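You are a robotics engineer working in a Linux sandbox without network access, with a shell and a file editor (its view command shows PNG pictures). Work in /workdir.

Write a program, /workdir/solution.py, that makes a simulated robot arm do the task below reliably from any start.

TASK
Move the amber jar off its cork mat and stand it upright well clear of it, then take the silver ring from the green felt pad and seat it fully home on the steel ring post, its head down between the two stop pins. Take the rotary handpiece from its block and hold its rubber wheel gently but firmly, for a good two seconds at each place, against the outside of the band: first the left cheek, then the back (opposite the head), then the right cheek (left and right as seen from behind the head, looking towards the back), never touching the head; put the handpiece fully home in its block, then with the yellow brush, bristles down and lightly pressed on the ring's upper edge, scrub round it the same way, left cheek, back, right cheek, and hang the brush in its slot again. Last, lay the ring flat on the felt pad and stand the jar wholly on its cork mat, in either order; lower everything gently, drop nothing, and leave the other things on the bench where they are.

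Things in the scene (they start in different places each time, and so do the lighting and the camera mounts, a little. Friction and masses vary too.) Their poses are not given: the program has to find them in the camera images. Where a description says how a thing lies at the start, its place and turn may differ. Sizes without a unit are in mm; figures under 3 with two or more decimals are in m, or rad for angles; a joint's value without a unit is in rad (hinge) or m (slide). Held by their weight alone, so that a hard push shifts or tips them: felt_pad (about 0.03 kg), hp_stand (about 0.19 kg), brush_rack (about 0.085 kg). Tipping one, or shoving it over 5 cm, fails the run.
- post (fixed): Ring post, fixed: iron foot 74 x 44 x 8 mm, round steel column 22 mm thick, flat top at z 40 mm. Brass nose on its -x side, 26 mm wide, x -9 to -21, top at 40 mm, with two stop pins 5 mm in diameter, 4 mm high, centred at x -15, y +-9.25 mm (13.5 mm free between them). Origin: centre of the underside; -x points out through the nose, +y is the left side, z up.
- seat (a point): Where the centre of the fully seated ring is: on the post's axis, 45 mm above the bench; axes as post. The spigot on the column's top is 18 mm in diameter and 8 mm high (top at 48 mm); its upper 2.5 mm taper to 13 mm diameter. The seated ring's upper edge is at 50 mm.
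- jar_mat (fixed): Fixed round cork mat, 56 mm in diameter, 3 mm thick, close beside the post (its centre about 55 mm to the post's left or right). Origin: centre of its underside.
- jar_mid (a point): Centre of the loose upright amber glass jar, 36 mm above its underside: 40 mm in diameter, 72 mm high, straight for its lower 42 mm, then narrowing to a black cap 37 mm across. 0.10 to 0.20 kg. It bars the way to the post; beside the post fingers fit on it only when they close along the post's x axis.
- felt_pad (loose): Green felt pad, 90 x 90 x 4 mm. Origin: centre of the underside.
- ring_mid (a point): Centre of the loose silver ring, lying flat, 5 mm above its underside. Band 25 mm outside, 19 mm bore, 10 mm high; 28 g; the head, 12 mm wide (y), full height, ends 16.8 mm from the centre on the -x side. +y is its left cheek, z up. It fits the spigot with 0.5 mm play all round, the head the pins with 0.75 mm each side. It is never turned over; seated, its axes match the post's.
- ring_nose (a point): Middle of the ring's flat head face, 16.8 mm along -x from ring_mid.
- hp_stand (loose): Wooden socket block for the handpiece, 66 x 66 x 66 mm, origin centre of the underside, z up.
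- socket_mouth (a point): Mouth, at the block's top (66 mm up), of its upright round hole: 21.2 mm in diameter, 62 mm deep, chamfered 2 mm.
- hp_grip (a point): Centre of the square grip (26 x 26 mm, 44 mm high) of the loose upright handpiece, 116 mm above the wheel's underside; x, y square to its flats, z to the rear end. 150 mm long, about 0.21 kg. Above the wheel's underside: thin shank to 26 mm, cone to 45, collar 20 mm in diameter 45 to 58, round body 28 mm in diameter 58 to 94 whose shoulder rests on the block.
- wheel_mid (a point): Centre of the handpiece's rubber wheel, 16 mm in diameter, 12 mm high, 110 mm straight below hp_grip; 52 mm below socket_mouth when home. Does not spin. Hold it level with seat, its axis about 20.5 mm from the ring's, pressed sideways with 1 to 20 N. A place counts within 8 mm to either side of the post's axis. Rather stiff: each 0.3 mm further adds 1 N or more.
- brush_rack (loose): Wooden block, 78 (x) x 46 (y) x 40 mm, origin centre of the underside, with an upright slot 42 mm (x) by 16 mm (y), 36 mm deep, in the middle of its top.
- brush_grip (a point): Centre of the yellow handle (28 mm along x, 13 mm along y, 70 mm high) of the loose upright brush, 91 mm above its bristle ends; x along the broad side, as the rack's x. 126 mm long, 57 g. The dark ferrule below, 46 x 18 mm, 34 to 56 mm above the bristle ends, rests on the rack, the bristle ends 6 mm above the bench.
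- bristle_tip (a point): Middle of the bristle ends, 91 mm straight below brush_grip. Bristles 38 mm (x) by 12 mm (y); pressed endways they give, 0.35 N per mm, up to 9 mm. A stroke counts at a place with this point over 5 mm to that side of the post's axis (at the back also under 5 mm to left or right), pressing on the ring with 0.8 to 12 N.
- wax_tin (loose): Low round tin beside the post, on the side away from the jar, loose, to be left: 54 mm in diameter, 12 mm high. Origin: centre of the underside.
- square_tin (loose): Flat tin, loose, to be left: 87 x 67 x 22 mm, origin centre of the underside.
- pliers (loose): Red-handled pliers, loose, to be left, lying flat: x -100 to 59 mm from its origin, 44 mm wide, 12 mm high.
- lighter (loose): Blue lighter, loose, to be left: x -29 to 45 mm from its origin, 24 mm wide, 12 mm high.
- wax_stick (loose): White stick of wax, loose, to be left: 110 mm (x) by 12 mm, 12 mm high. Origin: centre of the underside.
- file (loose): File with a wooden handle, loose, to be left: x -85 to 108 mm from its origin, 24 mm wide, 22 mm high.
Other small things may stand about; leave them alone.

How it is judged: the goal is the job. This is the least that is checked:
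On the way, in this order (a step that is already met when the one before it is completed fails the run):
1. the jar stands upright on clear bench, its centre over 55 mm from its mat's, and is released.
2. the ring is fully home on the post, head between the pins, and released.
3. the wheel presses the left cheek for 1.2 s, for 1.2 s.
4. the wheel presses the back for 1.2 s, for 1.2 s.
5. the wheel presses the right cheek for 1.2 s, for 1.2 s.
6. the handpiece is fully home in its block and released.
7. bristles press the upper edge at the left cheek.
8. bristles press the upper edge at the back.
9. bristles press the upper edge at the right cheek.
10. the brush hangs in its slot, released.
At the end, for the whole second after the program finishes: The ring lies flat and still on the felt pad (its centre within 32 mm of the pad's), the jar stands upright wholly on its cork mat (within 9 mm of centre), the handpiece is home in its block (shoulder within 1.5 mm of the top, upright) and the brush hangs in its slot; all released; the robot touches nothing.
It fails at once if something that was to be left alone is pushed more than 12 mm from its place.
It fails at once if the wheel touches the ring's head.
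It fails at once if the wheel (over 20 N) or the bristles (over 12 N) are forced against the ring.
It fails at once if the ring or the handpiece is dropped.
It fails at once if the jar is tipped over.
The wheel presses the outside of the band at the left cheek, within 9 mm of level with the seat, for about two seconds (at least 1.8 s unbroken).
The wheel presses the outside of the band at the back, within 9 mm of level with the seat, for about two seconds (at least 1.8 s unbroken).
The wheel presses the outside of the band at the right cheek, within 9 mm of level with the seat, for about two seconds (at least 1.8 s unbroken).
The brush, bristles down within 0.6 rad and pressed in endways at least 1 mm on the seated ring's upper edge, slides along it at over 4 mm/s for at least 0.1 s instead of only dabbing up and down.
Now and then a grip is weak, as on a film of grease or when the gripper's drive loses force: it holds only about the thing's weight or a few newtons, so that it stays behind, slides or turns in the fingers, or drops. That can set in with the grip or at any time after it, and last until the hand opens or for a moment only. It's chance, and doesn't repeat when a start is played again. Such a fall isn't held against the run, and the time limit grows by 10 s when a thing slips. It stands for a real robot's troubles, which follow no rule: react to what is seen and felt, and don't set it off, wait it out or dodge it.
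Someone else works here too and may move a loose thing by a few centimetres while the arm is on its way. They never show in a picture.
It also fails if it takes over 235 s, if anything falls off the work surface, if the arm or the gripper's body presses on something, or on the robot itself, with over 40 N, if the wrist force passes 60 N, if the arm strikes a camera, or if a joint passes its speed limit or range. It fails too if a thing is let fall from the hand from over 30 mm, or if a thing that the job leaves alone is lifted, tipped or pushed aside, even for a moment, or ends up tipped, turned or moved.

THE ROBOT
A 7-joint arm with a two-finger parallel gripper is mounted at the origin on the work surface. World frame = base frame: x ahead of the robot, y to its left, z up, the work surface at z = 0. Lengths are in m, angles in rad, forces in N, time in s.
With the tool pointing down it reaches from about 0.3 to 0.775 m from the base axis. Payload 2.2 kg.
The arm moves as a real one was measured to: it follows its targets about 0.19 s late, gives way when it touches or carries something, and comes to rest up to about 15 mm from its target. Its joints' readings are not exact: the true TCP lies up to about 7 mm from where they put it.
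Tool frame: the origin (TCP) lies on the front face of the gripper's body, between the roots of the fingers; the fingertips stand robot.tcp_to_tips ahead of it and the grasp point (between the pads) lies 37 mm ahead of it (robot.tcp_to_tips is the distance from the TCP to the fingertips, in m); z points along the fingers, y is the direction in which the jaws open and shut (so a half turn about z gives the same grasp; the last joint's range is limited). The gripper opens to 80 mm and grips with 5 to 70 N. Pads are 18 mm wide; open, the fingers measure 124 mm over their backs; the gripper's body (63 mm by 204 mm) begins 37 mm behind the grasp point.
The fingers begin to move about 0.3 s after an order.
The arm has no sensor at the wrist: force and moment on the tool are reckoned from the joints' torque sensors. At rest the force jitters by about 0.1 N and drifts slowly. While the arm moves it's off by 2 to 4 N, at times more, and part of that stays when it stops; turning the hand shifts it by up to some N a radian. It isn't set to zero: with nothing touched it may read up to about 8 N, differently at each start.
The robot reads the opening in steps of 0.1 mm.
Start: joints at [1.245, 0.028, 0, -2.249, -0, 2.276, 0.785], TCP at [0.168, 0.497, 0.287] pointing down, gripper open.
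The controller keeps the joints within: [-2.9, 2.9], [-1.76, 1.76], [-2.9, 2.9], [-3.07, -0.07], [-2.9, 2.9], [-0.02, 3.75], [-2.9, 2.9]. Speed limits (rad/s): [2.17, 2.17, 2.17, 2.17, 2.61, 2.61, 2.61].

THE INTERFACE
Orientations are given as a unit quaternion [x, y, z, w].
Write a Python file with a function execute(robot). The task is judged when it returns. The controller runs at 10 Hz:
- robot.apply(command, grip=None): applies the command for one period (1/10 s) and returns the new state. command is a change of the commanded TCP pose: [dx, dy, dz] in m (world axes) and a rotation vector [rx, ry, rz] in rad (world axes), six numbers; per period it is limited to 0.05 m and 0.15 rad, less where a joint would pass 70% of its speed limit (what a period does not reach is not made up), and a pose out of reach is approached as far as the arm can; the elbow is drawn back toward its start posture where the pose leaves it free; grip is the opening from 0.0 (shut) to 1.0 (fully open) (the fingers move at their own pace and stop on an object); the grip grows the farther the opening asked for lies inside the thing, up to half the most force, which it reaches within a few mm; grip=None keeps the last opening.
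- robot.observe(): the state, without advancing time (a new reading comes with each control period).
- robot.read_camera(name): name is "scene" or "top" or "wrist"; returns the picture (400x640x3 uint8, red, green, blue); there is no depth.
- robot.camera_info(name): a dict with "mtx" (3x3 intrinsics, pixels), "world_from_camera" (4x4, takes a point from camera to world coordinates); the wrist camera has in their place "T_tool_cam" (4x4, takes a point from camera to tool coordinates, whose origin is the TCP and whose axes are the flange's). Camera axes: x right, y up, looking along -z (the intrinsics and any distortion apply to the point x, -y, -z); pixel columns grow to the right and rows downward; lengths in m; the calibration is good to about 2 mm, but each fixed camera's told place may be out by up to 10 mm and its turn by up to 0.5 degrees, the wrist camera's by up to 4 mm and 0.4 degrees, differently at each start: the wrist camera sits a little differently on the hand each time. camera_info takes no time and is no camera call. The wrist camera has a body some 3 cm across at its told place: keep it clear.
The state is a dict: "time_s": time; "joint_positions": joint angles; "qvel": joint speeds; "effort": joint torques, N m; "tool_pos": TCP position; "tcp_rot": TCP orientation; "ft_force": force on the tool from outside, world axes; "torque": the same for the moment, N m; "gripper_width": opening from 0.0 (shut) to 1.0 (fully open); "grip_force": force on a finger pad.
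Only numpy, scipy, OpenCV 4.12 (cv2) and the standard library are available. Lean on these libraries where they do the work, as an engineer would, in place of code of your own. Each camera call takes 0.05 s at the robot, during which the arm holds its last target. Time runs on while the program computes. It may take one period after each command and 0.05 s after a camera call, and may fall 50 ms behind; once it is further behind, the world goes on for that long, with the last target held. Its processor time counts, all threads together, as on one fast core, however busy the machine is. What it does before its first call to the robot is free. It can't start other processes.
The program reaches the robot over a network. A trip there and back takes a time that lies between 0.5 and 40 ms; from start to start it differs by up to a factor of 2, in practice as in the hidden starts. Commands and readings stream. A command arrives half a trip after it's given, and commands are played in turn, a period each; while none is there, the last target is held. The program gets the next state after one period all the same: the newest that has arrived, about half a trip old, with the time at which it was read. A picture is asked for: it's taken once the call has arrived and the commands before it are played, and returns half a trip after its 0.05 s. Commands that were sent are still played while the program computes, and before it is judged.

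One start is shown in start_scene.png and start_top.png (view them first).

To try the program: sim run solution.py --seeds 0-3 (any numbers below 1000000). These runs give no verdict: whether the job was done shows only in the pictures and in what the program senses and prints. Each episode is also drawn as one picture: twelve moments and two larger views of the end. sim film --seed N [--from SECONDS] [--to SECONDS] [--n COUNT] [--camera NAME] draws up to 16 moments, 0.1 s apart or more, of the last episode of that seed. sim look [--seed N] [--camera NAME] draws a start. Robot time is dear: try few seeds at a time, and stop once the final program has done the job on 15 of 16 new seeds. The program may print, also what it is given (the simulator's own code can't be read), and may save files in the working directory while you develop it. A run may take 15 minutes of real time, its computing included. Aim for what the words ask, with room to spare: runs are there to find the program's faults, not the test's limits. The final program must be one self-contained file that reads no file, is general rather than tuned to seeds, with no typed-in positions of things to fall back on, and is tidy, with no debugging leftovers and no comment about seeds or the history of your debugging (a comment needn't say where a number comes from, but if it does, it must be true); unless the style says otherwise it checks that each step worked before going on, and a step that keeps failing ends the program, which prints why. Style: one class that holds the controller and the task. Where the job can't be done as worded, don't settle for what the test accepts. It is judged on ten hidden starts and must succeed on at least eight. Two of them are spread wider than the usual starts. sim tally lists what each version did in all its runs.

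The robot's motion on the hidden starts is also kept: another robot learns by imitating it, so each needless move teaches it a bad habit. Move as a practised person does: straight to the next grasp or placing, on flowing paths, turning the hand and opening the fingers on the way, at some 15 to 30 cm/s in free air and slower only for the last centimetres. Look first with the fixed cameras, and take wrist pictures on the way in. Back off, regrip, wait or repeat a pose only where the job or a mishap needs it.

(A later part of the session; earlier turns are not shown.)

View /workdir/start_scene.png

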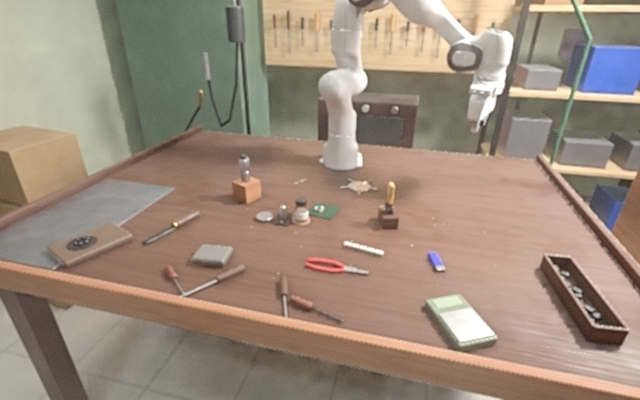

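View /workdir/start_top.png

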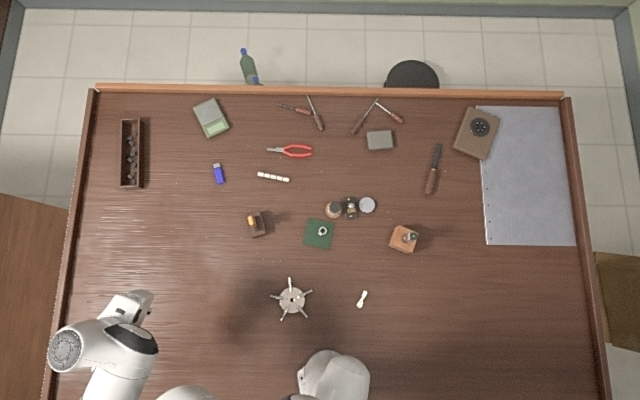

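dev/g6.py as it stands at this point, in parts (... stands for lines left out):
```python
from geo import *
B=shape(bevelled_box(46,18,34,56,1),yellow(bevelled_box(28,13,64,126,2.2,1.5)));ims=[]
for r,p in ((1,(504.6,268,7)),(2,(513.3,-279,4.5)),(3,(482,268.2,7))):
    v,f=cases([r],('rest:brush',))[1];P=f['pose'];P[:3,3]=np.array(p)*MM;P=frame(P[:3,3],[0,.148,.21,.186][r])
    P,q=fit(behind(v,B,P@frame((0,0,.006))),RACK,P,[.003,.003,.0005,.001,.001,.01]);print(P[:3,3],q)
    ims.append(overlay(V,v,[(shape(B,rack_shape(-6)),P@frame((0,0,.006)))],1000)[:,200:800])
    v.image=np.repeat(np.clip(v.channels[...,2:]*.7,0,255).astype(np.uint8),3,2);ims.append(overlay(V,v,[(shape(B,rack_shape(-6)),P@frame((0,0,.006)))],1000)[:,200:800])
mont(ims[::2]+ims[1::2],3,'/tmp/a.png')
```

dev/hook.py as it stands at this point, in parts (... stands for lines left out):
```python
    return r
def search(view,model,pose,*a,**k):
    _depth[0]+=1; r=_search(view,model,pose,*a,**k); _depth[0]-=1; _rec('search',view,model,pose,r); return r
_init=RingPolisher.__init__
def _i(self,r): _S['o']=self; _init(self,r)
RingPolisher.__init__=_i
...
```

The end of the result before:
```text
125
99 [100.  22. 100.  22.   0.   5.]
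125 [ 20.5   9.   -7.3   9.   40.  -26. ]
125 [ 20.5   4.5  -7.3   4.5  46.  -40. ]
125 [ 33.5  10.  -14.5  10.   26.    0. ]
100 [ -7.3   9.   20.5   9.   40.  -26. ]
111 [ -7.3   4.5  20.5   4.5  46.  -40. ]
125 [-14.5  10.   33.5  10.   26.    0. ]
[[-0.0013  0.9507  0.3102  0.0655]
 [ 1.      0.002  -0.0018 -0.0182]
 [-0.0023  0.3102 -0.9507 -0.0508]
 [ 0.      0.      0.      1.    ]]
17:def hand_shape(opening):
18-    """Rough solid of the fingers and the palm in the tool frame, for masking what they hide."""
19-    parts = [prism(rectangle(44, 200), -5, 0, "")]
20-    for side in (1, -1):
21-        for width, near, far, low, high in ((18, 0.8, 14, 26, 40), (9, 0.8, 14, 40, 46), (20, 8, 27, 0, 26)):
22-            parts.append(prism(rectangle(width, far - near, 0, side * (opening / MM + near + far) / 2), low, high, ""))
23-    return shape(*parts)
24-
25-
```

```bash
cd /workdir/dev; cat > g7.py <<'E'
from geo import *
def model(g):
    crest=SimpleNamespace(samples=edge_samples([(np.r_[x,-4,125.3],np.r_[0,8.,0],np.zeros(6)) for x in (-g[9],g[9])],.6),solids=[],hulls=[])
    return shape(prism(rectangle(38,12),g[0],34,'bottom',1.5),bevelled_box(46,18,34,g[2],g[1],1.5),prism(rectangle(g[3],g[5]),56,66,'bottom',1.5),bevelled_box(g[6],g[7],g[4],126,g[8],1.5,True),crest)
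C=[];SP=[.004,.0002,.004,.003,.04,.003]
for r,h in ((1,(2,0,127)),(2,(5,0,125.3)),(3,(0,0,128.8)),(4,(0,0,141))):
    for v,f in cases([r],('BRUSH',),.3,False):
        T=f['cam']@np.linalg.inv(f['mount']);v.solids=moved_solids(hand_shape(.013).solids,T);C.append((v,T,T@frame(np.array(h)*MM,rotation=DOWN)))
g=np.array([11,1.,51,26.5,64,12.5,28,12.75,2.5,13])
def ev(g): M=model(g);return np.mean([best_of(fit(v,M,nudge(P,np.r_[0,0,0,0,a,0],np.r_[0,0,.04]),[.004,.0002,.0003,.003,.04,.003],(0,0,.09),(4,3,2,2)) for a in (-.02,.02))[1] for v,T,P in C])
b=ev(g)
for st in (1,.5,.25):
    for i in (0,1,2,3,4,5,7,8,9):
        for sg in (1,-1):
            while 1:
                h=g.copy();h[i]+=sg*st
                if h[i]<.2: break
                s=ev(h)
                if s<b+1e-3: break
                b,g=s,h
    print(b,g)
m=model(g);ims=[]
for v,T,P in C:
    poses=[T@frame((0,0,.037),rotation=DOWN@Rotation.from_euler('y',a).as_matrix())@frame((0,0,-.095)) for a in np.arange(-.2,.21,.025)]
    sh=np.stack(np.meshgrid(np.arange(-8,8.1,1),[0],np.arange(-12,24,1.5)),-1).reshape(-1,3)*MM@T[:3,:3].T
    rs=[fit(v,m,p,SP,(0,0,.095),(4,3,2,2)) for p in likeliest(v,m,poses,sh,5)+[P]]
    p,q=best_of(rs);Hs=[frame(0,rotation=DOWN)@np.linalg.inv(T)@p for p,_ in rs];H=frame(0,rotation=DOWN)@np.linalg.inv(T)@p
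    print(round(q,2),(H[:3,3]*1e3).round(1),np.degrees(cv2.Rodrigues(H[:3,:3])[0].ravel()).round(1),' '.join('%.0f:%.2f'%(h[2,3]*-1e3,x[1]) for h,x in zip(Hs,rs)));ims.append(overlay(V,v,[(m,p)],900))
mont(ims[4::5],2,'/tmp/a.png')
m=shape(m,rack_shape(-6))
for v,f in cases(range(1,5),('rest:brush',)):
    sp=[.01,.01,.005,.012,.012,.2];P=frame((*f['pose'][:2,3],.009),yaw_of(f['pose']))
    p,q=search(v,m,P,.03,[-.15,0,.15],sp);print(f['name'],round(q,2),(transform(p,(0,0,.098))*1e3-[0,0,98]).round(1),np.degrees(p[:2,2]).round(1),np.degrees(yaw_of(p)).round(1))
E
OMP_NUM_THREADS=1 OPENBLAS_NUM_THREADS=1 python3 g7.py
```

View /tmp/a.png

```text
0.5813233607160347 [11.    1.   51.   27.5  65.   12.5  28.   12.75  3.5  13.  ]
0.6026355158906864 [11.    1.5  50.5  26.   64.5  12.5  28.   12.75  3.5  13.  ]
0.6039367512409788 [11.    1.5  50.5  26.   64.5  12.5  28.   12.75  3.75 13.  ]
0.61 [   0.9    0.3 -128.9] [ 0.2  0.3 -0. ] 131:0.58 130:0.60 131:0.58 130:0.59 133:0.58 129:0.61
0.61 [   1.6   -0.4 -130.3] [-0.1 -0.7  0. ] 130:0.61 130:0.58 131:0.59 130:0.58 130:0.60 130:0.60
0.62 [   1.6   -0.4 -130.3] [-0.1 -0.7  0. ] 130:0.62 131:0.59 130:0.62 130:0.59 130:0.61 130:0.61
0.61 [   1.6   -0.4 -130.3] [-0.1 -0.7  0. ] 130:0.61 130:0.59 131:0.59 130:0.60 130:0.59 130:0.60
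0.59 [   1.5   -0.5 -130.3] [-0.1 -0.7  0. ] 130:0.59 130:0.57 132:0.58 130:0.59 132:0.59 130:0.59
0.65 [   5.     0.1 -125. ] [ 0.   0.4 -0. ] 125:0.65 125:0.64 125:0.64 125:0.65 125:0.65 125:0.65
0.65 [   4.5    0.  -125.1] [-0.   0.7  0. ] 125:0.65 125:0.64 125:0.63 125:0.64 125:0.64 125:0.65
0.62 [   4.4   -0.  -125.2] [-0.1  0.8 -0. ] 125:0.61 125:0.61 125:0.61 125:0.62 125:0.61 125:0.62
0.7 [   4.8    0.1 -125.4] [ 0.   0.4 -0. ] 125:0.68 125:0.68 125:0.68 125:0.70 126:0.68 125:0.68
0.68 [   4.5    0.2 -125.3] [ 0.1  0.7 -0. ] 125:0.68 125:0.68 125:0.68 125:0.68 125:0.68 125:0.68
0.67 [  -0.8    0.5 -129.8] [ 0.2 -0.  -0. ] 131:0.64 130:0.67 131:0.62 130:0.66 130:0.67 130:0.67
0.66 [  -1.     0.5 -130. ] [ 0.2  0.1 -0. ] 131:0.63 130:0.66 131:0.58 130:0.65 130:0.64 130:0.65
0.62 [  -1.     0.5 -130.1] [ 0.1  0.1 -0. ] 131:0.60 130:0.62 130:0.62 131:0.55 130:0.61 130:0.62
0.58 [   0.4    0.2 -130.6] [ 0.  -1.2 -0. ] 131:0.58 133:0.52 131:0.57 131:0.55 133:0.51 131:0.58
0.64 [  -0.7    0.4 -130.1] [ 0.1 -0.2 -0. ] 131:0.58 133:0.53 130:0.62 130:0.60 132:0.54 130:0.64
0.56 [   0.5    0.  -140.2] [-0.   1.2 -0. ] 140:0.54 140:0.55 140:0.53 141:0.53 140:0.56 140:0.55
0.51 [   0.5   -0.  -140.5] [-0.   1.1 -0. ] 140:0.50 140:0.48 140:0.51 140:0.49 139:0.49 140:0.51
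0.51 [   0.9   -0.1 -140.5] [-0.   0.9 -0. ] 141:0.50 140:0.51 141:0.50 141:0.50 141:0.49 141:0.51
0.59 [  -0.7    0.  -142.7] [ 0.   1.2 -0. ] 143:0.58 143:0.57 143:0.59 143:0.59 143:0.58 143:0.58
0.62 [  -0.7    0.  -142.9] [0.1 1.2 0. ] 143:0.61 143:0.62 143:0.61 143:0.61 143:0.61 142:0.62
rest:brush 0.72 [502.9 267.4   8.6] [-1.6  0.6] 9.0
rest:brush 0.67 [501.8 268.8   8.9] [-2.4 -0.1] 8.7
rest:brush 0.69 [ 516.5 -275.5   18.5] [0.2 2.1] 11.6
rest:brush 0.63 [ 511.2 -278.1    9.1] [-1.4  1.4] 12.5
rest:brush 0.58 [482.8 266.7  15. ] [-0.2  0.3] 11.0
rest:brush 0.58 [482.2 268.6  13.4] [-0.4  2.1] 16.0
rest:brush 0.64 [ 352.7 -347.4    9.3] [-0.9  0.9] 29.3
rest:brush 0.59 [ 349.9 -344.9    6.1] [-1.2  0.2] 27.1
```

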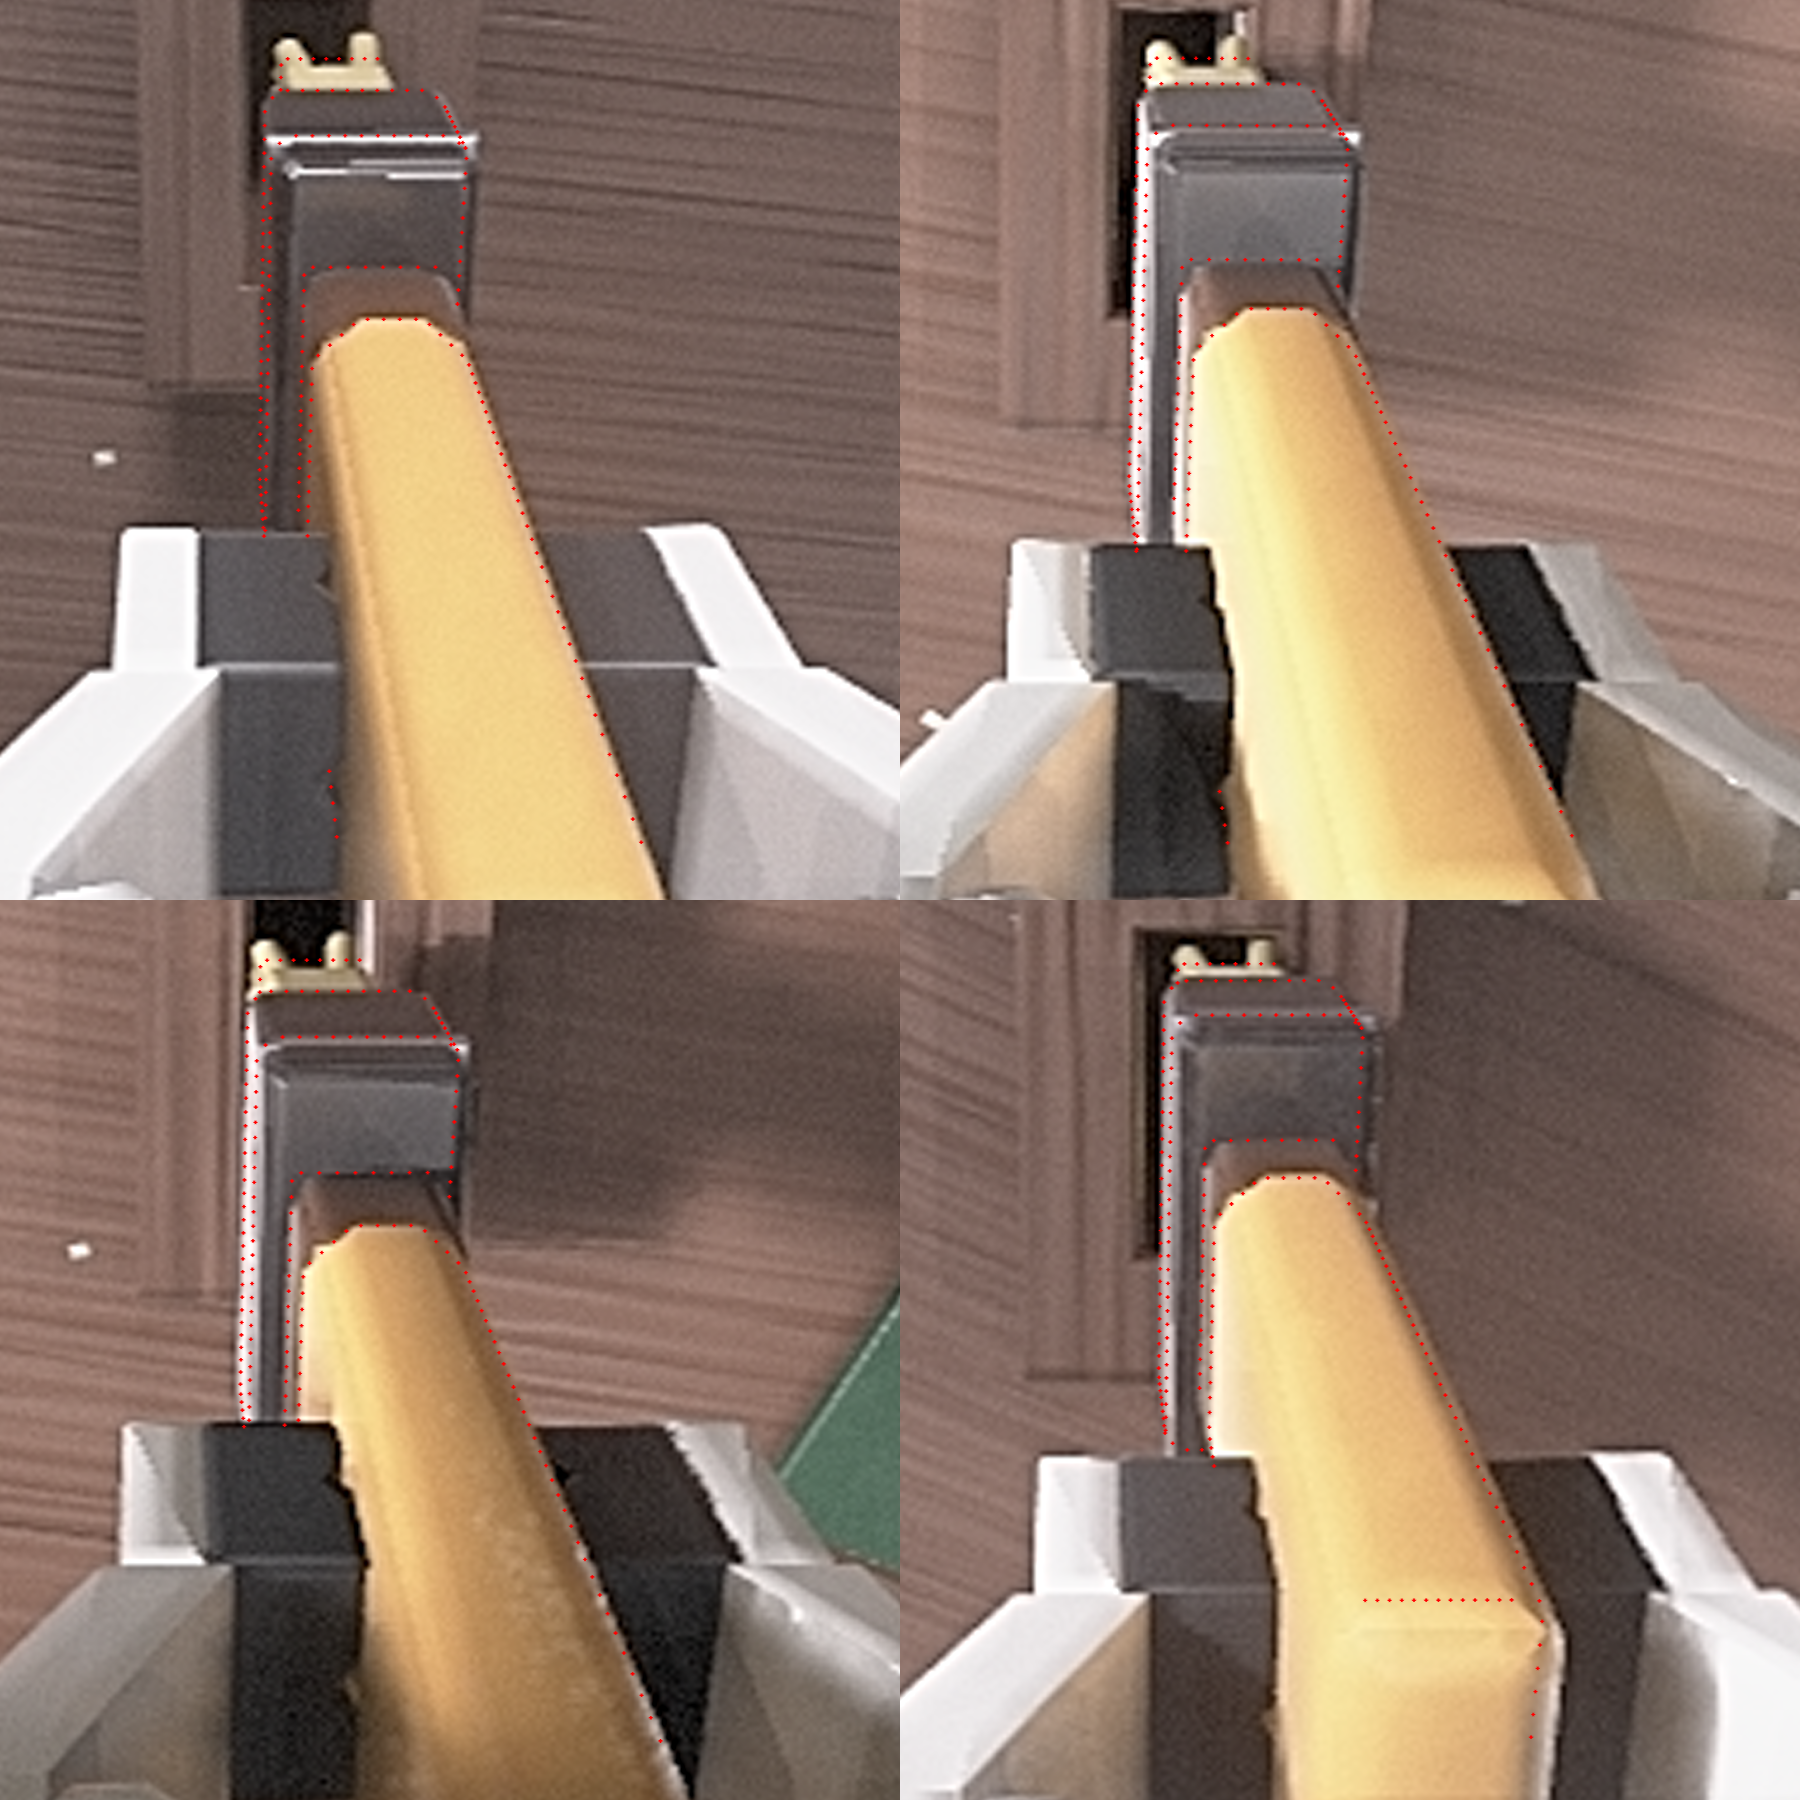

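```bash
cd /workdir/dev; python3 - <<'E'
from ed import ed
t=open('models.py').read()
t=t.replace("rectangle(44, 200), -5, 0","rectangle(25, 200), -1, 0").replace("base + 40, 0.8,","base + 40, 0.4,")
t=t[:t.index("BRUSH =")]+'''BRUSH = shape(prism(rectangle(38, 12), 11, 34, "bottom", spacing=1.5), bevelled_box(46, 18, 34, 50.5, 1.3, spacing=1.5),
              prism(rectangle(26, 12.5), 56, 66, "bottom", spacing=1.5),
              bevelled_box(28, 12.75, 64.5, 126, 3.3, spacing=1.5, yellow=True),
              loose_edges([((x, -4, 125.3), (x, 4, 125.3)) for x in (-12.7, 12.7)], spacing=0.6))
'''
a=t.index("    samples = []\n    for side");b=t.index("\n\ndef hand_shape")
t=t[:a]+"    right = np.array(lines) + [0, opening / MM / 2, 0]\n    return loose_edges([*right, *(right * [1, -1, 1])], spacing=0.8)\n"+t[b:]
open('models.py','w').write(t)
ed('vis.py',("def prism(",'''def loose_edges(ends, spacing):
    lines = [(start, end - start, np.zeros(6)) for start, end in np.array(ends)]
    return SimpleNamespace(samples=edge_samples(lines, spacing), solids=[], hulls=[])


def prism('''),("radius, turns, spread):","radius, turns, spread, pivot):"),("fit(view, model, start, spread) for","fit(view, model, start, spread, pivot) for"))
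t=open('vis.py').read();open('vis.py','w').write(t[:t.index("\n\ndef refine_depth")])

t=open('task.py').read()
a=t.index("# What is carried");b=t.index("# ---------------------------------------------------------------- the fixed")
t=t[:a]+'''# What is carried. Heights are above the thing's own lowest point: where it is gripped, its top, and how deep it
# sits in its holder; `rest` is that lowest point's height above the bench, and `period` the symmetry about z.
THINGS = {
    "jar": SimpleNamespace(model=JAR, at_rest=JAR, holder="mat", grip=0.042, top=0.072, sunk=0.0, rest=0.003,
                           width=0.039, opening=0.062, weight=1.5, period=None),
    "ring": SimpleNamespace(model=RING, at_rest=RING, holder="pad", grip=0.011, top=0.010, sunk=0.008, rest=0.004,
                            width=0.024, opening=0.042, weight=0.3, period=2 * np.pi),
    "handpiece": SimpleNamespace(model=HANDPIECE, holder="block", holder_model=BLOCK,
                                 at_rest=shape(HANDPIECE_ENDS, prism(circle(15), 94, 137, ""), block_shape(-8)),
                                 grip=0.120, top=0.150, sunk=0.058, rest=0.008,
                                 width=0.026, opening=0.052, weight=2.1, period=np.pi / 2),
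    "brush": SimpleNamespace(model=BRUSH, holder="rack", holder_model=RACK, at_rest=shape(BRUSH, rack_shape(-6)),
                             grip=0.098, top=0.126, sunk=0.034, rest=0.006,
                             width=0.013, opening=0.040, weight=0.6, period=np.pi),
}
SEAT = 0.040
WHEEL_DISTANCE = 0.0205
WHEEL_FORCE = 4.2
PRESS_TIME = 2.2
BRISTLE_GIVE = 0.006
SEEN = 0.3
TRIES = 4


'''+t[b:]
t=t[:t.index("    def safe_height")]+'''    def safe_height(self, start, end):
        """The lowest TCP height at which hand and load pass over everything between two hand poses."""
        hanging = max(self.robot.tcp_to_tips, self.in_hand[2, 3] if self.held else 0)
        height = hanging + 0.04
        tops = {name: thing.top for name, thing in THINGS.items() if name != self.held}
        for name, top in {**tops, "post": 0.05, "block": 0.066, "rack": 0.04}.items():
            place = self.places[name][:3, 3]
            distance = distance_to_segment(place[:2], start[:2], end[:2])
            if distance < 0.16:
                height = max(height, place[2] + top + 0.02 + (hanging if distance < 0.1 else 0))
        return height

    def rise_for(self, target):
        """Start straight up to the height needed on the way to the target; returns once the hand may move off."""
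        free = self.reference[2] + self.rise
        height = max(self.safe_height(self.goal, target), target[2], free + 0.01)
        if self.rise or self.safe_height(self.goal, target) > self.goal[2]:
            clear = max(free, self.safe_height(self.goal, self.goal + 0.3 * (target - self.goal)) - 0.02)
            self.head_for(self.goal + UP * (height - self.goal[2]), speed=0.1 if self.held else FREE_SPEED)
            while self.strokes and self.reference[2] < clear:
                self.step()
        self.rise = 0.0

    def travel(self, target, opening=None, within=0.008):
        """Arch over to the target, turning and opening the hand on the way; returns shortly before getting there."""
        self.rise_for(target)
        self.opening = opening or self.opening
        extra = max(self.safe_height(self.goal, target) - target[2], 0)
        self.head_for(target + UP * extra)
        if extra:
            while self.strokes:
                left = np.linalg.norm((target - self.reference)[:2])
                if left < 0.03 or (left < 0.15 and self.safe_height(self.reference, target) < target[2] + 0.01):
                    break
                self.step()
            self.head_for(target)
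        self.run(within)

    def lower(self, target, firmness, mouth=0.0):
        """Go down until the load stands on something, slowly near the target and near a mouth that far above it.

        Once something is felt the hand gives way sideways. Returns the height above the target at which it stopped.
        """
        self.head_for(target + UP * (self.goal[2] - target[2]))
        free, speed, felt = self.force(3)[2], 0.0, 0
        while felt < 2:
            left = self.goal[2] - target[2]
            if left < -0.03:
                raise RuntimeError("nothing gave support where it should")
            slow = left < 0.011 or -0.012 < left - mouth < 0.008 or self.touching
            speed = min(speed + 0.02, TOUCH_SPEED if slow else NEAR_SPEED)
            self.strokes.append([-UP * speed * PERIOD])
            self.goal = self.goal - UP * speed * PERIOD
            before = self.state["tool_pos"][2]
            self.step()
            stopped = before - self.state["tool_pos"][2] < 0.3 * TOUCH_SPEED * PERIOD
            load, lag = self.force()[2] - free, -self.error_from(self.expected)[2]
            self.touching = load > 2 and lag > 0.001
            self.feedback[:2] = not self.touching
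            felt = felt + 1 if (stopped and self.touching and load > firmness - 2) or lag > 0.011 else 0
        self.halt()
        self.touching = True
        return self.state["tool_pos"][2] - target[2]

'''+t[t.index("    # ------------------------------------------------------------ seeing"):t.index("    def look(self)")].replace("        self.found = found\n","")+'''    def look(self):
        """A wrist picture with the hand, and what it holds, masked out; also measures how that sits in the fingers."""
        image = self.robot.read_camera("wrist")
        self.take_state(self.robot.observe())
        jacobian = jacobian_at(*joint_axes(self.state["joint_positions"]), self.state["tool_pos"])
        motion = -PICTURE_AGE * jacobian @ self.state["qvel"]
        tool = frame(self.tool[:3, 3] + motion[:3], rotation=Rotation.from_rotvec(motion[3:]).as_matrix() @ self.tool[:3, :3])
        view, hand = make_view(image, self.wrist_mtx, tool @ self.mount), hand_shape(self.width)
        if self.held:
            self.measure_grip(screened(view, hand, tool), tool)
            view = behind(view, THINGS[self.held].model, tool @ self.in_hand)
        return behind(view, hand, tool)

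    def measure_grip(self, view, tool):
        """Between flat pads a thing can slide along them and swing about the jaw axis; the ring can also spin."""
        thing, round_thing = THINGS[self.held], self.held == "ring"
        pivot = np.array([0, 0, thing.grip])
        centre = transform(self.in_hand, pivot) * (1, 0, 1)
        swing, _, spin = Rotation.from_matrix(DOWN @ self.in_hand[:3, :3]).as_euler("YXZ")

        def swung(angle):
            turn = Rotation.from_euler("YZ", [swing + angle, spin * round_thing]).as_matrix()
            return tool @ frame(centre, rotation=DOWN @ turn) @ frame(-pivot)

        spread = [0.003, 0.0002, 0.003, 0.003, 0.04, 0.1 if round_thing else 0.003]
        slides = patch(np.arange(-5, 5.1), [0], np.arange(-3, 6.1) if round_thing else np.arange(-12, 25, 1.5)) * MM
        swings = np.linspace(-1, 1, 11) * (0.5 if round_thing else 0.2)
        kept = fit(view, thing.model, swung(0), spread, pivot, (5, 3, 2, 2))
        starts = likeliest(view, thing.model, [swung(angle) for angle in swings], slides @ tool[:3, :3].T, 3)
        moved = best_of(fit(view, thing.model, start, spread, pivot, (5, 3, 2, 2)) for start in starts)
        pose, quality = moved if moved[1] > kept[1] + 0.03 else kept
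        if quality > SEEN:
            self.in_hand = np.linalg.inv(tool) @ pose

    def locate(self, view, name, model, height, radius=0.0, turn=0.0, rise=0.004):
        """Update a thing's place from a wrist picture; returns whether it was seen.

        The place is most exact at `height` on the thing. It is sought within `radius` and `turn` of the
        last one, whose own height is trusted to within `rise`.
        """
        spread, pivot = [0.01, 0.01, rise, 0.008, 0.008, 0.2], np.array([0, 0, height])
        known = frame(self.places[name][:3, 3], yaw_of(self.places[name]))
        pose, quality = fit(view, model, known, spread, pivot, (8, 6, 4, 2, 2))
        count = round(turn / 0.15)
        other = search(view, model, known, max(radius, 0.006), 0.15 * np.arange(-count, count + 1), spread, pivot)
        if other[1] > quality + 0.02:
            pose, quality = other
        if quality > SEEN:
            self.places[name] = frame(transform(pose, pivot) - pivot, yaw_of(pose))
        return quality > SEEN

    def find_jar(self, view, first):
        if "post" not in self.checked:
            rough = self.places["post"]
            if not self.locate(behind(view, JAR, self.places["jar"]), "post", POST, SEAT, 0.04, 0.45):
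                return False
            self.checked.add("post")
            shift = frame(self.places["post"][:3, 3] - rough[:3, 3])
            for name in ("pad", "ring", "block", "handpiece", "rack", "brush"):
                self.places[name] = shift @ self.places[name]
            for name in ("mat", "jar"):
                self.places[name] = self.places["post"] @ np.linalg.inv(rough) @ self.places[name]
            self.bench_shift = shift[:2, 3]
        return self.locate(view, "jar", JAR, 0.05, 0.07 if first else 0.045, rise=0.002)

    def find_ring(self, view, first):
        """On the post if that is where it was left, else on the pad, else wherever it has fallen."""
        post = self.places["post"]
        if np.linalg.norm((self.places["ring"] - post)[:2, 3]) < 0.012 and self.find_ring_on_post(view):
            return True
        pad = self.places["pad"]
        self.locate(view, "pad", PAD, 0.004, 0.06 if first else 0.04, 0.75 if first else 0)
        if "ring" not in self.checked:
            self.places["ring"] = frame(self.places["pad"][:3, 3] - pad[:3, 3]) @ self.places["ring"]
        pad = self.places["pad"]
        self.places["ring"][2, 3] = pad[2, 3] + 0.004
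        if not self.locate(view, "ring", RING, 0.005, (0.12 if "ring" in self.checked else 0.05) if first else 0.04, rise=0.0002):
            return False
        self.checked.add("ring")
        on_pad = abs((np.linalg.inv(pad) @ self.places["ring"])[:2, 3]).max() < 0.045
        return self.locate(view, "ring", RING, 0.005, turn=np.pi if first else 0.3, rise=0.0002 if on_pad else 0.004)

    def find_ring_on_post(self, view):
        self.locate(behind(view, prism(circle(13), 40, 54), self.places["post"]), "post", POST, SEAT, 0.012, rise=0.0005)
        seat = self.places["post"] @ frame((0, 0, SEAT))
        pose, quality = search(view, RING, seat, 0.006, [-0.15, 0, 0.15], [0.005, 0.005, 0.0002, 0.01, 0.01, 0.2], (0, 0, 0))
        if quality > 0.42:
            self.places["ring"] = pose
        return quality > 0.42

    def find_tool(self, name, view, first):
        thing = THINGS[name]
        self.places[name] = frame(self.places[name][:3, 3], yaw_of(self.places[thing.holder]))
        if not self.locate(view, name, thing.at_rest, thing.grip, 0.065 if first else 0.04, thing.period / 2 if first else 0):
            return False
        self.places[thing.holder] = self.places[name] @ frame((0, 0, -thing.rest))
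        if name == "handpiece":
            view, pivot = screened(view, BLOCK, self.places["block"]), np.array([0, 0, thing.grip])
            pose, _ = best_of(fit(view, HANDPIECE, self.places[name] @ frame(0, turn), [0.002, 0.002, 0.002, 0.015, 0.015, 0.1],
                                  pivot, (4, 3, 2)) for turn in np.arange(-5, 5) * thing.period / 10)
            self.places[name] = frame(transform(pose, pivot) - pivot, yaw_of(pose))
        return True

    # ------------------------------------------------------------ picking and placing

    def grasp_pose(self, name):
        thing, place = THINGS[name], self.places[name]
        position = place[:3, 3] + (0, 0, thing.grip + GRASP_DEPTH)
        post_yaw = yaw_of(self.places["post"])
        yaw = post_yaw + (wrap(yaw_of(place) - post_yaw, thing.period) if thing.period else np.pi / 2)
        return np.r_[position, 0, 0, reachable_yaw(yaw, position)]

    def hand_for(self, position, yaw=None):
        """The hand pose that puts the held thing's lowest point there, upright and, if given, at that yaw."""
        carried = frame(0, rotation=DOWN) @ self.in_hand
        hand_yaw = self.goal[5] if yaw is None else reachable_yaw(yaw - yaw_of(carried), position)
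        lean = np.cross((frame(0, hand_yaw) @ carried)[:3, 2], (0, 0, 1))[:2]
        hand = np.r_[0, 0, 0, lean * (np.linalg.norm(lean) > 0.055), hand_yaw]
        hand[:3] = position - (tool_frame(hand) @ self.in_hand)[:3, 3]
        return hand

    def move_fingers(self, opening):
        """Returns when the fingers stop, or are opening and well clear."""
        self.opening, widths = opening, [self.width]
        while len(widths) < 20 and widths[-1] < widths[0] + 0.009:
            self.step()
            widths.append(self.width)
            if len(widths) > 5 and abs(widths[-1] - widths[-2]) < 0.0005:
                break

    def pick(self, name, find):
        """Come in from above with two looks on the way, and grip."""
        thing = THINGS[name]
        hover = thing.top - thing.grip + 0.028
        self.travel(self.grasp_pose(name) + UP * (hover + 0.045), thing.opening, within=0.02)
        if not find(self.look(), True):
            self.head_for(self.goal + UP * 0.08)
            self.run()
            if not find(self.look(), True):
                raise RuntimeError(f"the {name} is not to be seen standing where it should")
        for _ in range(TRIES):
            self.head_for(self.grasp_pose(name) + UP * hover)
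            self.run()
            view = self.look()
            if not (find(view, False) or find(view, True)):
                raise RuntimeError(f"the {name} is lost from sight")
            grasp = self.grasp_pose(name)
            if np.linalg.norm((grasp - self.goal)[:2]) < 0.015:
                break
        self.head_for(grasp + UP * (self.goal[2] - grasp[2]))
        self.run(0.006)
        self.head_for(grasp, speed=NEAR_SPEED)
        self.settle(0.0015, 6)
        self.touching, self.feedback[:2] = True, 0
        self.move_fingers(0.0)
        self.halt()
        if abs(self.width - thing.width) > 0.004:
            raise RuntimeError(f"the fingers did not close properly on the {name}")
        self.held, self.in_hand = name, np.linalg.inv(self.tool) @ self.places[name]
        self.look()
        self.gripped, self.places[name] = self.in_hand, self.tool @ self.in_hand
        self.rise = thing.sunk + 0.008

    def grip_gives_way(self):
        self.look()
        return self.state["grip_force"] < 20 or np.linalg.norm((self.in_hand - self.gripped)[:3, 3]) > 0.008

    def release(self):
        thing = THINGS[self.held]
        self.places[self.held], self.held = self.tool @ self.in_hand, None
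        self.move_fingers(thing.opening)
        self.touching = False
        self.rise = thing.top - thing.grip + 0.018

    def set_down(self, target, firmness, mouth=0.0, tolerance=0.004):
        """Lower the held thing to `target()`; returns whether it got there."""
        if abs(self.lower(target(), firmness, mouth)) > tolerance:
            self.look()
        return self.state["tool_pos"][2] - target()[2] < tolerance

    def line_up(self, target, gap, sight):
        """Come to rest `gap` above `target()`, looking again until the picture asks for no real correction."""
        for _ in range(TRIES):
            self.head_for(target() + UP * gap)
            self.settle(0.003, 6)
            self.touching = False
            if not sight(self.look()):
                raise RuntimeError(f"the place for the {self.held} is not to be seen")
            if np.linalg.norm((target() + UP * gap - self.goal) * [1, 1, 0.5, 0.1, 0.1, 0.03]) < 0.004:
                break
        self.head_for(target() + UP * (gap - 0.004))
        self.settle(0.0012, 5)

    def put_away(self):
        """Slide the held tool home into its holder and let go."""
        name, thing = self.held, THINGS[self.held]
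        yaw = yaw_of(self.places[name])

        def sight(view, radius=0.03):
            return self.locate(view, thing.holder, thing.holder_model, thing.rest + thing.sunk, radius, 10 * (radius - 0.03), 0.0007)

        def home(offset=0.0):
            place = self.places[thing.holder]
            position = place[:3, 3] + frame(0, self.goal[5])[:3, :3] @ (offset, 0, thing.rest)
            return self.hand_for(position, yaw + wrap(yaw_of(place) - yaw, np.pi) if name == "brush" else None)

        if np.linalg.norm((home() - self.goal)[:2]) > 0.03:
            self.travel(home() + UP * (thing.sunk + 0.03))
            sight(self.look(), 0.06)
        for offset in (0, -0.0015, 0.0015, -0.003, 0.003):
            self.line_up(partial(home, offset), thing.sunk + 0.01, sight)
            if self.set_down(partial(home, offset), 4.5, thing.sunk):
                self.release()
                return
        raise RuntimeError(f"the {name} does not go home")

    def work_with(self, name, work):
        """Fetch a tool, do its work and put it back; a grip that gives way is renewed in the holder."""
        thing = THINGS[name]
        for _ in range(TRIES):
            if not self.held:
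                self.places[name] = self.places[thing.holder] @ frame((0, 0, thing.rest))
                self.pick(name, partial(self.find_tool, name))
                self.places[thing.holder][:3, 3] = self.places[name][:3, 3] - (0, 0, thing.rest)
            if name not in self.done:
                self.rise_for(self.hand_for(transform(self.places["post"], (0, 0, 0.08))))
                if not self.grip_gives_way() and work():
                    self.done.add(name)
                else:
                    print(f"The {name} is not held firmly; gripping it anew.")
            self.put_away()
            if name in self.done:
                return
        raise RuntimeError(f"the work with the {name} keeps failing")

'''+t[t.index("    # ------------------------------------------------------------ the job"):t.index("    def carry_jar")]+'''    def move_jar(self, place, sight):
        """Carry the jar low over the bench to `place()` and stand it there."""
        if not self.held:
            self.pick("jar", self.find_jar)
        target = self.hand_for(place())
        self.head_for(self.goal + UP * (target[2] + 0.028 - self.goal[2]))
        self.run(0.012)
        self.head_for(target + UP * 0.028, speed=0.13)
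        self.run(0.003)
        sight(self.look())
        if not self.set_down(lambda: self.hand_for(place()), 4, tolerance=0.007):
            raise RuntimeError("the jar does not come down flat")
        self.release()

    def park_jar(self):
        self.move_jar(cache(self.parking_place), lambda view: None)

    def return_jar(self):
        def sight_mat(view):
            return self.locate(view, "mat", MAT, 0.003, 0.012, rise=0.001)

        self.move_jar(lambda: transform(self.places["mat"], (0, 0, 0.003)), sight_mat)
        self.head_for(self.goal + UP * 0.075)
        self.run()
        self.rise = 0.0
        view = self.look()
        upright = self.find_jar(view, False)
        sight_mat(behind(view, JAR, self.places["jar"]))
        if not upright or np.linalg.norm((self.places["jar"] - self.places["mat"])[:2, 3]) > 0.0065:
            raise RuntimeError("the jar does not stand wholly on its mat")

    def seat_ring(self):
        def seat():
            return self.hand_for(transform(self.places["post"], (0, 0, SEAT)), yaw_of(self.places["post"]))

        def sight(view, rise=0.0005):
            return self.locate(view, "post", POST, SEAT, 0.012, rise=rise)

        if not self.held:
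            self.pick("ring", self.find_ring)
        self.travel(seat() + UP * 0.036, within=0.003)
        sight(self.look(), 0.003)
        self.line_up(seat, 0.015, sight)
        if not self.set_down(seat, 6, tolerance=0.0025):
            rested = self.goal
            for twist in (0.07, -0.07, 0):
                self.head_for(rested + (0, 0, -0.007, 0, 0, twist), speed=0.01)
                self.settle(0, 2)
            self.halt()
            if self.state["tool_pos"][2] - seat()[2] > 0.004:
                raise RuntimeError("the ring does not go down on the post")
        self.places["post"][2, 3] += np.clip(self.state["tool_pos"][2] - seat()[2], -0.0015, 0.0015)
        self.release()
        self.head_for(self.goal + UP * 0.09)
        self.run(0.05)
        self.rise = 0.0
        found = self.find_ring_on_post(self.look())
        offset = np.linalg.inv(self.places["post"]) @ self.places["ring"]
        if not found or np.linalg.norm(offset[:2, 3]) > 0.0025 or abs(yaw_of(offset)) > 0.11:
            raise RuntimeError("the ring is not home on the post")

    def return_ring(self):
        def middle():
            return self.hand_for(transform(self.places["pad"], (0, 0, 0.004)))

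        if not self.held:
            self.pick("ring", self.find_ring)
        self.travel(middle() + UP * 0.05, within=0.015)
        if not self.locate(self.look(), "pad", PAD, 0.004, 0.06, 0.3, 0.002):
            raise RuntimeError("the pad is not to be seen")
        self.head_for(middle() + UP * 0.012)
        self.run(0.004)
        if not self.set_down(middle, 3.5, tolerance=0.006):
            raise RuntimeError("the ring does not come down flat on the pad")
        self.release()

    def sight_seated_ring(self):
        self.locate(self.look(), "post", POST_WITH_RING, SEAT, 0.012, rise=0.0003)

    def beside_ring(self, angle, distance):
        """Wheel level with the band, the jaws in line with the pressure so that it cannot swing the handpiece."""
        post = self.places["post"]
        position = transform(post, (distance * np.cos(angle), distance * np.sin(angle), SEAT))
        return self.hand_for(position, yaw_of(post) + np.pi / 2 - abs(angle))

    def press(self, angle):
        """Hold the wheel against the band at a steady force; returns whether that lasted."""
        contact = self.beside_ring(angle, WHEEL_DISTANCE)
        outward = self.places["post"][:3, :3] @ (np.cos(angle), np.sin(angle), 0)
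        self.head_for(contact, speed=0.015)
        for _ in range(3):
            self.step()
        free, push, lasted = self.force(4), 1.0, 0.0
        self.touching = True
        for _ in range(50):
            self.push = -push * outward
            self.step()
            felt = (self.force() - free) @ outward
            push = np.clip(push + 0.3 * (WHEEL_FORCE - felt), 0, 12)
            lasted = lasted + PERIOD if felt > 0.55 * WHEEL_FORCE else 0.0
            if lasted >= PRESS_TIME or np.linalg.norm(self.error_from(contact)[:3]) > 0.009:
                break
        self.head_for(self.beside_ring(angle, WHEEL_DISTANCE + 0.004))
        for share in (0.5, 0.2, 0.0):
            self.push = -share * push * outward
            self.step()
        self.touching = False
        return lasted >= PRESS_TIME

    def polish(self):
        """Press the wheel on each place still to be done, swinging round the band in between."""
        clear = WHEEL_DISTANCE + 0.0065
        self.travel(self.beside_ring(self.to_polish[0], clear) + UP * 0.035)
        self.sight_seated_ring()
        self.head_for(self.beside_ring(self.to_polish[0], clear), speed=NEAR_SPEED)
        self.rise = 0.02
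        while self.to_polish:
            self.settle(0.003, 4)
            self.sight_seated_ring()
            if not self.press(self.to_polish[0]):
                return False
            last = self.to_polish.pop(0)
            if self.to_polish:
                self.head_for(*(self.beside_ring(angle, clear) for angle in np.linspace(last, self.to_polish[0], 9)[1:]))
        return True

    def scrub(self):
        """One sweep of the bristles round the ring's upper edge; returns whether they stayed pressed in."""
        def on_edge(angle, height=-BRISTLE_GIVE):
            post = self.places["post"]
            position = transform(post, (0.011 * np.cos(angle), 0.011 * np.sin(angle), SEAT + 0.010 + height))
            return self.hand_for(position, yaw_of(post))

        sweep = np.linspace(1.9, -1.9, 20)
        self.travel(on_edge(sweep[0], 0.03))
        self.sight_seated_ring()
        self.head_for(on_edge(sweep[0], 0.005), speed=NEAR_SPEED)
        self.run()
        self.look()
        self.head_for(on_edge(sweep[0]), speed=0.014)
        self.run()
        self.head_for(*(on_edge(angle) for angle in sweep[1:]), speed=0.014)
        self.run()
        self.look()
        self.rise = 0.025
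        return np.linalg.norm(self.error_from(on_edge(sweep[-1]))[:3] * (0.7, 0.7, 1)) < 0.0035

    def recover(self):
        """After a mishap: stop, open an empty hand, and make the next move start upwards."""
        self.halt()
        self.push = np.zeros(3)
        if not self.held and not self.opening:
            self.move_fingers(max(0.04, self.width + 0.015))
        self.rise = 0.04

    def do_job(self):
        self.survey()
        for stage in (self.park_jar, self.seat_ring, partial(self.work_with, "handpiece", self.polish),
                      partial(self.work_with, "brush", self.scrub), self.return_ring, self.return_jar):
            for tries_left in reversed(range(TRIES)):
                try:
                    stage()
                    break
                except RuntimeError as mishap:
                    if not tries_left:
                        raise
                    print(f"Trying again: {mishap}.")
                    self.recover()


def execute(robot):
    cv2.setNumThreads(1)
    try:
        RingPolisher(robot).do_job()
    except RuntimeError as trouble:
        print(f"Stopped: {trouble}.")
    else:
        print("The job is done.")
'''
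open('task.py','w').write(t)
ed('vis.py',("from itertools","from functools import cache, partial\nfrom itertools"))
ed('task.py',("np.meshgrid(xs, ys, [z])","np.meshgrid(xs, ys, z)"),("TOUCH_SPEED = 0.02\n","TOUCH_SPEED = 0.02\nPICTURE_AGE = 0.055\n"),
('''    """The same direction, within half a turn of the middle of the last joint's range."""
    middle = np.arctan2(position[1], position[0]) + np.pi / 4
    return middle + wrap(yaw - middle)''','''    """The same direction, or if the last joint cannot reach that the opposite one."""
    middle = np.arctan2(position[1], position[0]) + np.pi / 4
    return middle + wrap(yaw - middle, 2 * np.pi if abs(wrap(yaw - middle)) < 2.75 else np.pi)'''),
('''        self.places = {}
        self.held = None
        self.in_hand = None
''','''        self.rise = 0.0
        self.wrist_mtx = self.mount = self.room = self.bench_shift = None
        self.places, self.checked, self.done = {}, set(), set()
        self.held = self.in_hand = self.gripped = None
        self.to_polish = [np.pi / 2, 0.0, -np.pi / 2]
'''),
("self.reference + advance, advance, error\n",'''self.reference + advance, advance, error
        self.watch()

    def watch(self):
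        """Raise if the load has left the fingers, or if a moving hand has run into something."""
        if self.held and self.width < 0.6 * THINGS[self.held].width:
            name, self.held = self.held, None
            self.places[name][:2, 3] = self.trail[max(0, len(self.trail) - 3)][:2]
            raise RuntimeError(f"the {name} slipped out of the fingers")
        if self.strokes and len(self.forces) > 10 and np.linalg.norm(self.force() - np.median(self.forces[-10:], axis=0)) > 12 and not self.touching:
            del self.forces[:-1]
            raise RuntimeError("the hand ran into something")
'''),
('''        self.forces.append(state["ft_force"])
''','''        self.forces.append(state["ft_force"])
        self.trail.append(state["tool_pos"])
'''),('self.forces = [self.state["ft_force"]]','self.forces, self.trail = [self.state["ft_force"]], [self.state["tool_pos"]]'),
('''    def run(self, within=0.0, axes=slice(0, 3)):''','''    def run(self, within=0.0):'''),("self.reference)[axes]) >= within","self.reference)[:3]) >= within"),
("def settle(self, tolerance, periods=10):\n",'def settle(self, tolerance, periods):\n        """Finish the strokes and give the arm up to so many periods to get within the tolerance."""\n'),
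('''    def halt(self, sideways=False):
        """Drop the strokes and stay at the height reached, and if asked also where contact has led the hand."""
        self.strokes = []
        axes = slice(0 if sideways else 2, 3)
        for pose in (self.reference, self.delayed, self.expected):
            pose[axes] = self.state["tool_pos"][axes]
''','''    def halt(self):
        """Drop the strokes and stay where the hand has got to."""
        self.strokes, self.touching, self.feedback = [], False, np.ones(6)
        self.last_advance, self.last_error = np.zeros(6), np.zeros(6)
        for pose in (self.reference, self.delayed, self.expected):
            pose[:3] = self.state["tool_pos"]
'''),
('''        for name, holder in (("jar", "mat"), ("ring", "pad"), ("handpiece", "block"), ("brush", "rack")):
            self.places[name] = frame(self.places[holder][:3, 3] + (0, 0, THINGS[name].rest))''','''        for name, thing in THINGS.items():
            self.places[name] = frame(self.places[thing.holder][:3, 3] + (0, 0, thing.rest))'''),
("max((fit(view, fingers","best_of(fit(view, fingers"),("repeat=3)), key=lambda result: result[1])","repeat=3))"),("if quality > 0.5 else told","if quality > 0.4 else told"),
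("(points - BENCH[0, 0])","(points - self.bench_shift - BENCH[0, 0])"),("pad + across) - 0.065","pad + across) - 0.078"),("return spots[score.argmax()]","return np.r_[spots[score.argmax()], post[2, 3]]"))
ed('hook.py',("_init=RingPolisher.__init__","""_ts=RingPolisher.take_state
def _t(self,st):
    _ts(self,st)
    if _L['steps'] and _L['steps'][-1][0] is st: _L['steps'][-1][2][:]=self.expected
RingPolisher.take_state=_t
_lo=RingPolisher.lower
def _l(self,*a,**k):
    r=_lo(self,*a,**k);_S.setdefault('n',[]).append('%s@%.0f %+.1f'%(self.held[:4],self.state['time_s'],r*1e3));return r
RingPolisher.lower=_l
_init=RingPolisher.__init__"""),("_pk.dump","_print(*_S.get('n',[]),sep=' | '); _pk.dump"))
E
time ./go.sh 1-4; python3 grip.py 1 2 3 4
```

```text
seed 1: ran (7.53 s, 0.32 s of it while the program computed)
  peaks (forces smoothed over 0.04 s; joint_speed as a share of its limit): {'wrist_N': 0.87, 'joint_speed': 0.43}
  printed:
    Traceback (most recent call last):
      File "/workdir/dev/logged.py", line 1160, in execute
        try: _exec(_Proxy(robot))
             ~~~~~^^^^^^^^^^^^^^^
      File "/workdir/dev/logged.py", line 1113, in execute
        RingPolisher(robot).do_job()
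        ~~~~~~~~~~~~~~~~~~~~~~~~~~^^
      File "/workdir/dev/logged.py", line 1101, in do_job
        stage()
        ~~~~~^^
      File "/workdir/dev/logged.py", line 955, in park_jar
        self.move_jar(cache(self.parking_place), lambda view: None)
        ~~~~~~~~~~~~~^^^^^^^^^^^^^^^^^^^^^^^^^^^^^^^^^^^^^^^^^^^^^^
      File "/workdir/dev/logged.py", line 943, in move_jar
        self.pick("jar", self.find_jar)
        ~~~~~~~~~^^^^^^^^^^^^^^^^^^^^^^
      File "/workdir/dev/logged.py", line 837, in pick
        self.look()
        ~~~~~~~~~^^
      File "/workdir/dev/logged.py", line 687, in look
        self.measure_grip(screened(view, hand, tool), tool)
                          ^^^^^^^^
    NameError: name 'screened' is not defined
    
    
seed 2: ran (7.72 s, 0.33 s of it while the program computed)
  peaks (forces smoothed over 0.04 s; joint_speed as a share of its limit): {'wrist_N': 0.95, 'joint_speed': 0.34}
  printed:
    Traceback (most recent call last):
      File "/workdir/dev/logged.py", line 1160, in execute
        try: _exec(_Proxy(robot))
             ~~~~~^^^^^^^^^^^^^^^
      File "/workdir/dev/logged.py", line 1113, in execute
        RingPolisher(robot).do_job()
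        ~~~~~~~~~~~~~~~~~~~~~~~~~~^^
      File "/workdir/dev/logged.py", line 1101, in do_job
        stage()
        ~~~~~^^
      File "/workdir/dev/logged.py", line 955, in park_jar
        self.move_jar(cache(self.parking_place), lambda view: None)
        ~~~~~~~~~~~~~^^^^^^^^^^^^^^^^^^^^^^^^^^^^^^^^^^^^^^^^^^^^^^
      File "/workdir/dev/logged.py", line 943, in move_jar
        self.pick("jar", self.find_jar)
        ~~~~~~~~~^^^^^^^^^^^^^^^^^^^^^^
      File "/workdir/dev/logged.py", line 837, in pick
        self.look()
        ~~~~~~~~~^^
      File "/workdir/dev/logged.py", line 687, in look
        self.measure_grip(screened(view, hand, tool), tool)
                          ^^^^^^^^
    NameError: name 'screened' is not defined
    
    
seed 3: ran (7.46 s, 0.41 s of it while the program computed)
  peaks (forces smoothed over 0.04 s; joint_speed as a share of its limit): {'wrist_N': 1.16, 'joint_speed': 0.41}
  printed:
    Traceback (most recent call last):
      File "/workdir/dev/logged.py", line 1160, in execute
        try: _exec(_Proxy(robot))
             ~~~~~^^^^^^^^^^^^^^^
      File "/workdir/dev/logged.py", line 1113, in execute
        RingPolisher(robot).do_job()
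        ~~~~~~~~~~~~~~~~~~~~~~~~~~^^
      File "/workdir/dev/logged.py", line 1101, in do_job
        stage()
        ~~~~~^^
      File "/workdir/dev/logged.py", line 955, in park_jar
        self.move_jar(cache(self.parking_place), lambda view: None)
        ~~~~~~~~~~~~~^^^^^^^^^^^^^^^^^^^^^^^^^^^^^^^^^^^^^^^^^^^^^^
      File "/workdir/dev/logged.py", line 943, in move_jar
        self.pick("jar", self.find_jar)
        ~~~~~~~~~^^^^^^^^^^^^^^^^^^^^^^
      File "/workdir/dev/logged.py", line 837, in pick
        self.look()
        ~~~~~~~~~^^
      File "/workdir/dev/logged.py", line 687, in look
        self.measure_grip(screened(view, hand, tool), tool)
                          ^^^^^^^^
    NameError: name 'screened' is not defined
    
    
seed 4: ran (7.92 s, 0.35 s of it while the program computed)
  peaks (forces smoothed over 0.04 s; joint_speed as a share of its limit): {'wrist_N': 1.12, 'joint_speed': 0.35}
  printed:
    Traceback (most recent call last):
      File "/workdir/dev/logged.py", line 1160, in execute
        try: _exec(_Proxy(robot))
             ~~~~~^^^^^^^^^^^^^^^
      File "/workdir/dev/logged.py", line 1113, in execute
        RingPolisher(robot).do_job()
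        ~~~~~~~~~~~~~~~~~~~~~~~~~~^^
      File "/workdir/dev/logged.py", line 1101, in do_job
        stage()
        ~~~~~^^
      File "/workdir/dev/logged.py", line 955, in park_jar
        self.move_jar(cache(self.parking_place), lambda view: None)
        ~~~~~~~~~~~~~^^^^^^^^^^^^^^^^^^^^^^^^^^^^^^^^^^^^^^^^^^^^^^
      File "/workdir/dev/logged.py", line 943, in move_jar
        self.pick("jar", self.find_jar)
        ~~~~~~~~~^^^^^^^^^^^^^^^^^^^^^^
      File "/workdir/dev/logged.py", line 837, in pick
        self.look()
        ~~~~~~~~~^^
      File "/workdir/dev/logged.py", line 687, in look
        self.measure_grip(screened(view, hand, tool), tool)
                          ^^^^^^^^
    NameError: name 'screened' is not defined
    
    
seed 1 drawn, picture: /workdir/pics/film_28_1.png
seed 2 drawn, picture: /workdir/pics/film_28_2.png
seed 3 drawn, picture: /workdir/pics/film_28_3.png
seed 4 drawn, picture: /workdir/pics/film_28_4.png
4 run
1 
2 
3 
4 

real	0m14.711s
user	0m0.061s
sys	0m0.025s
```

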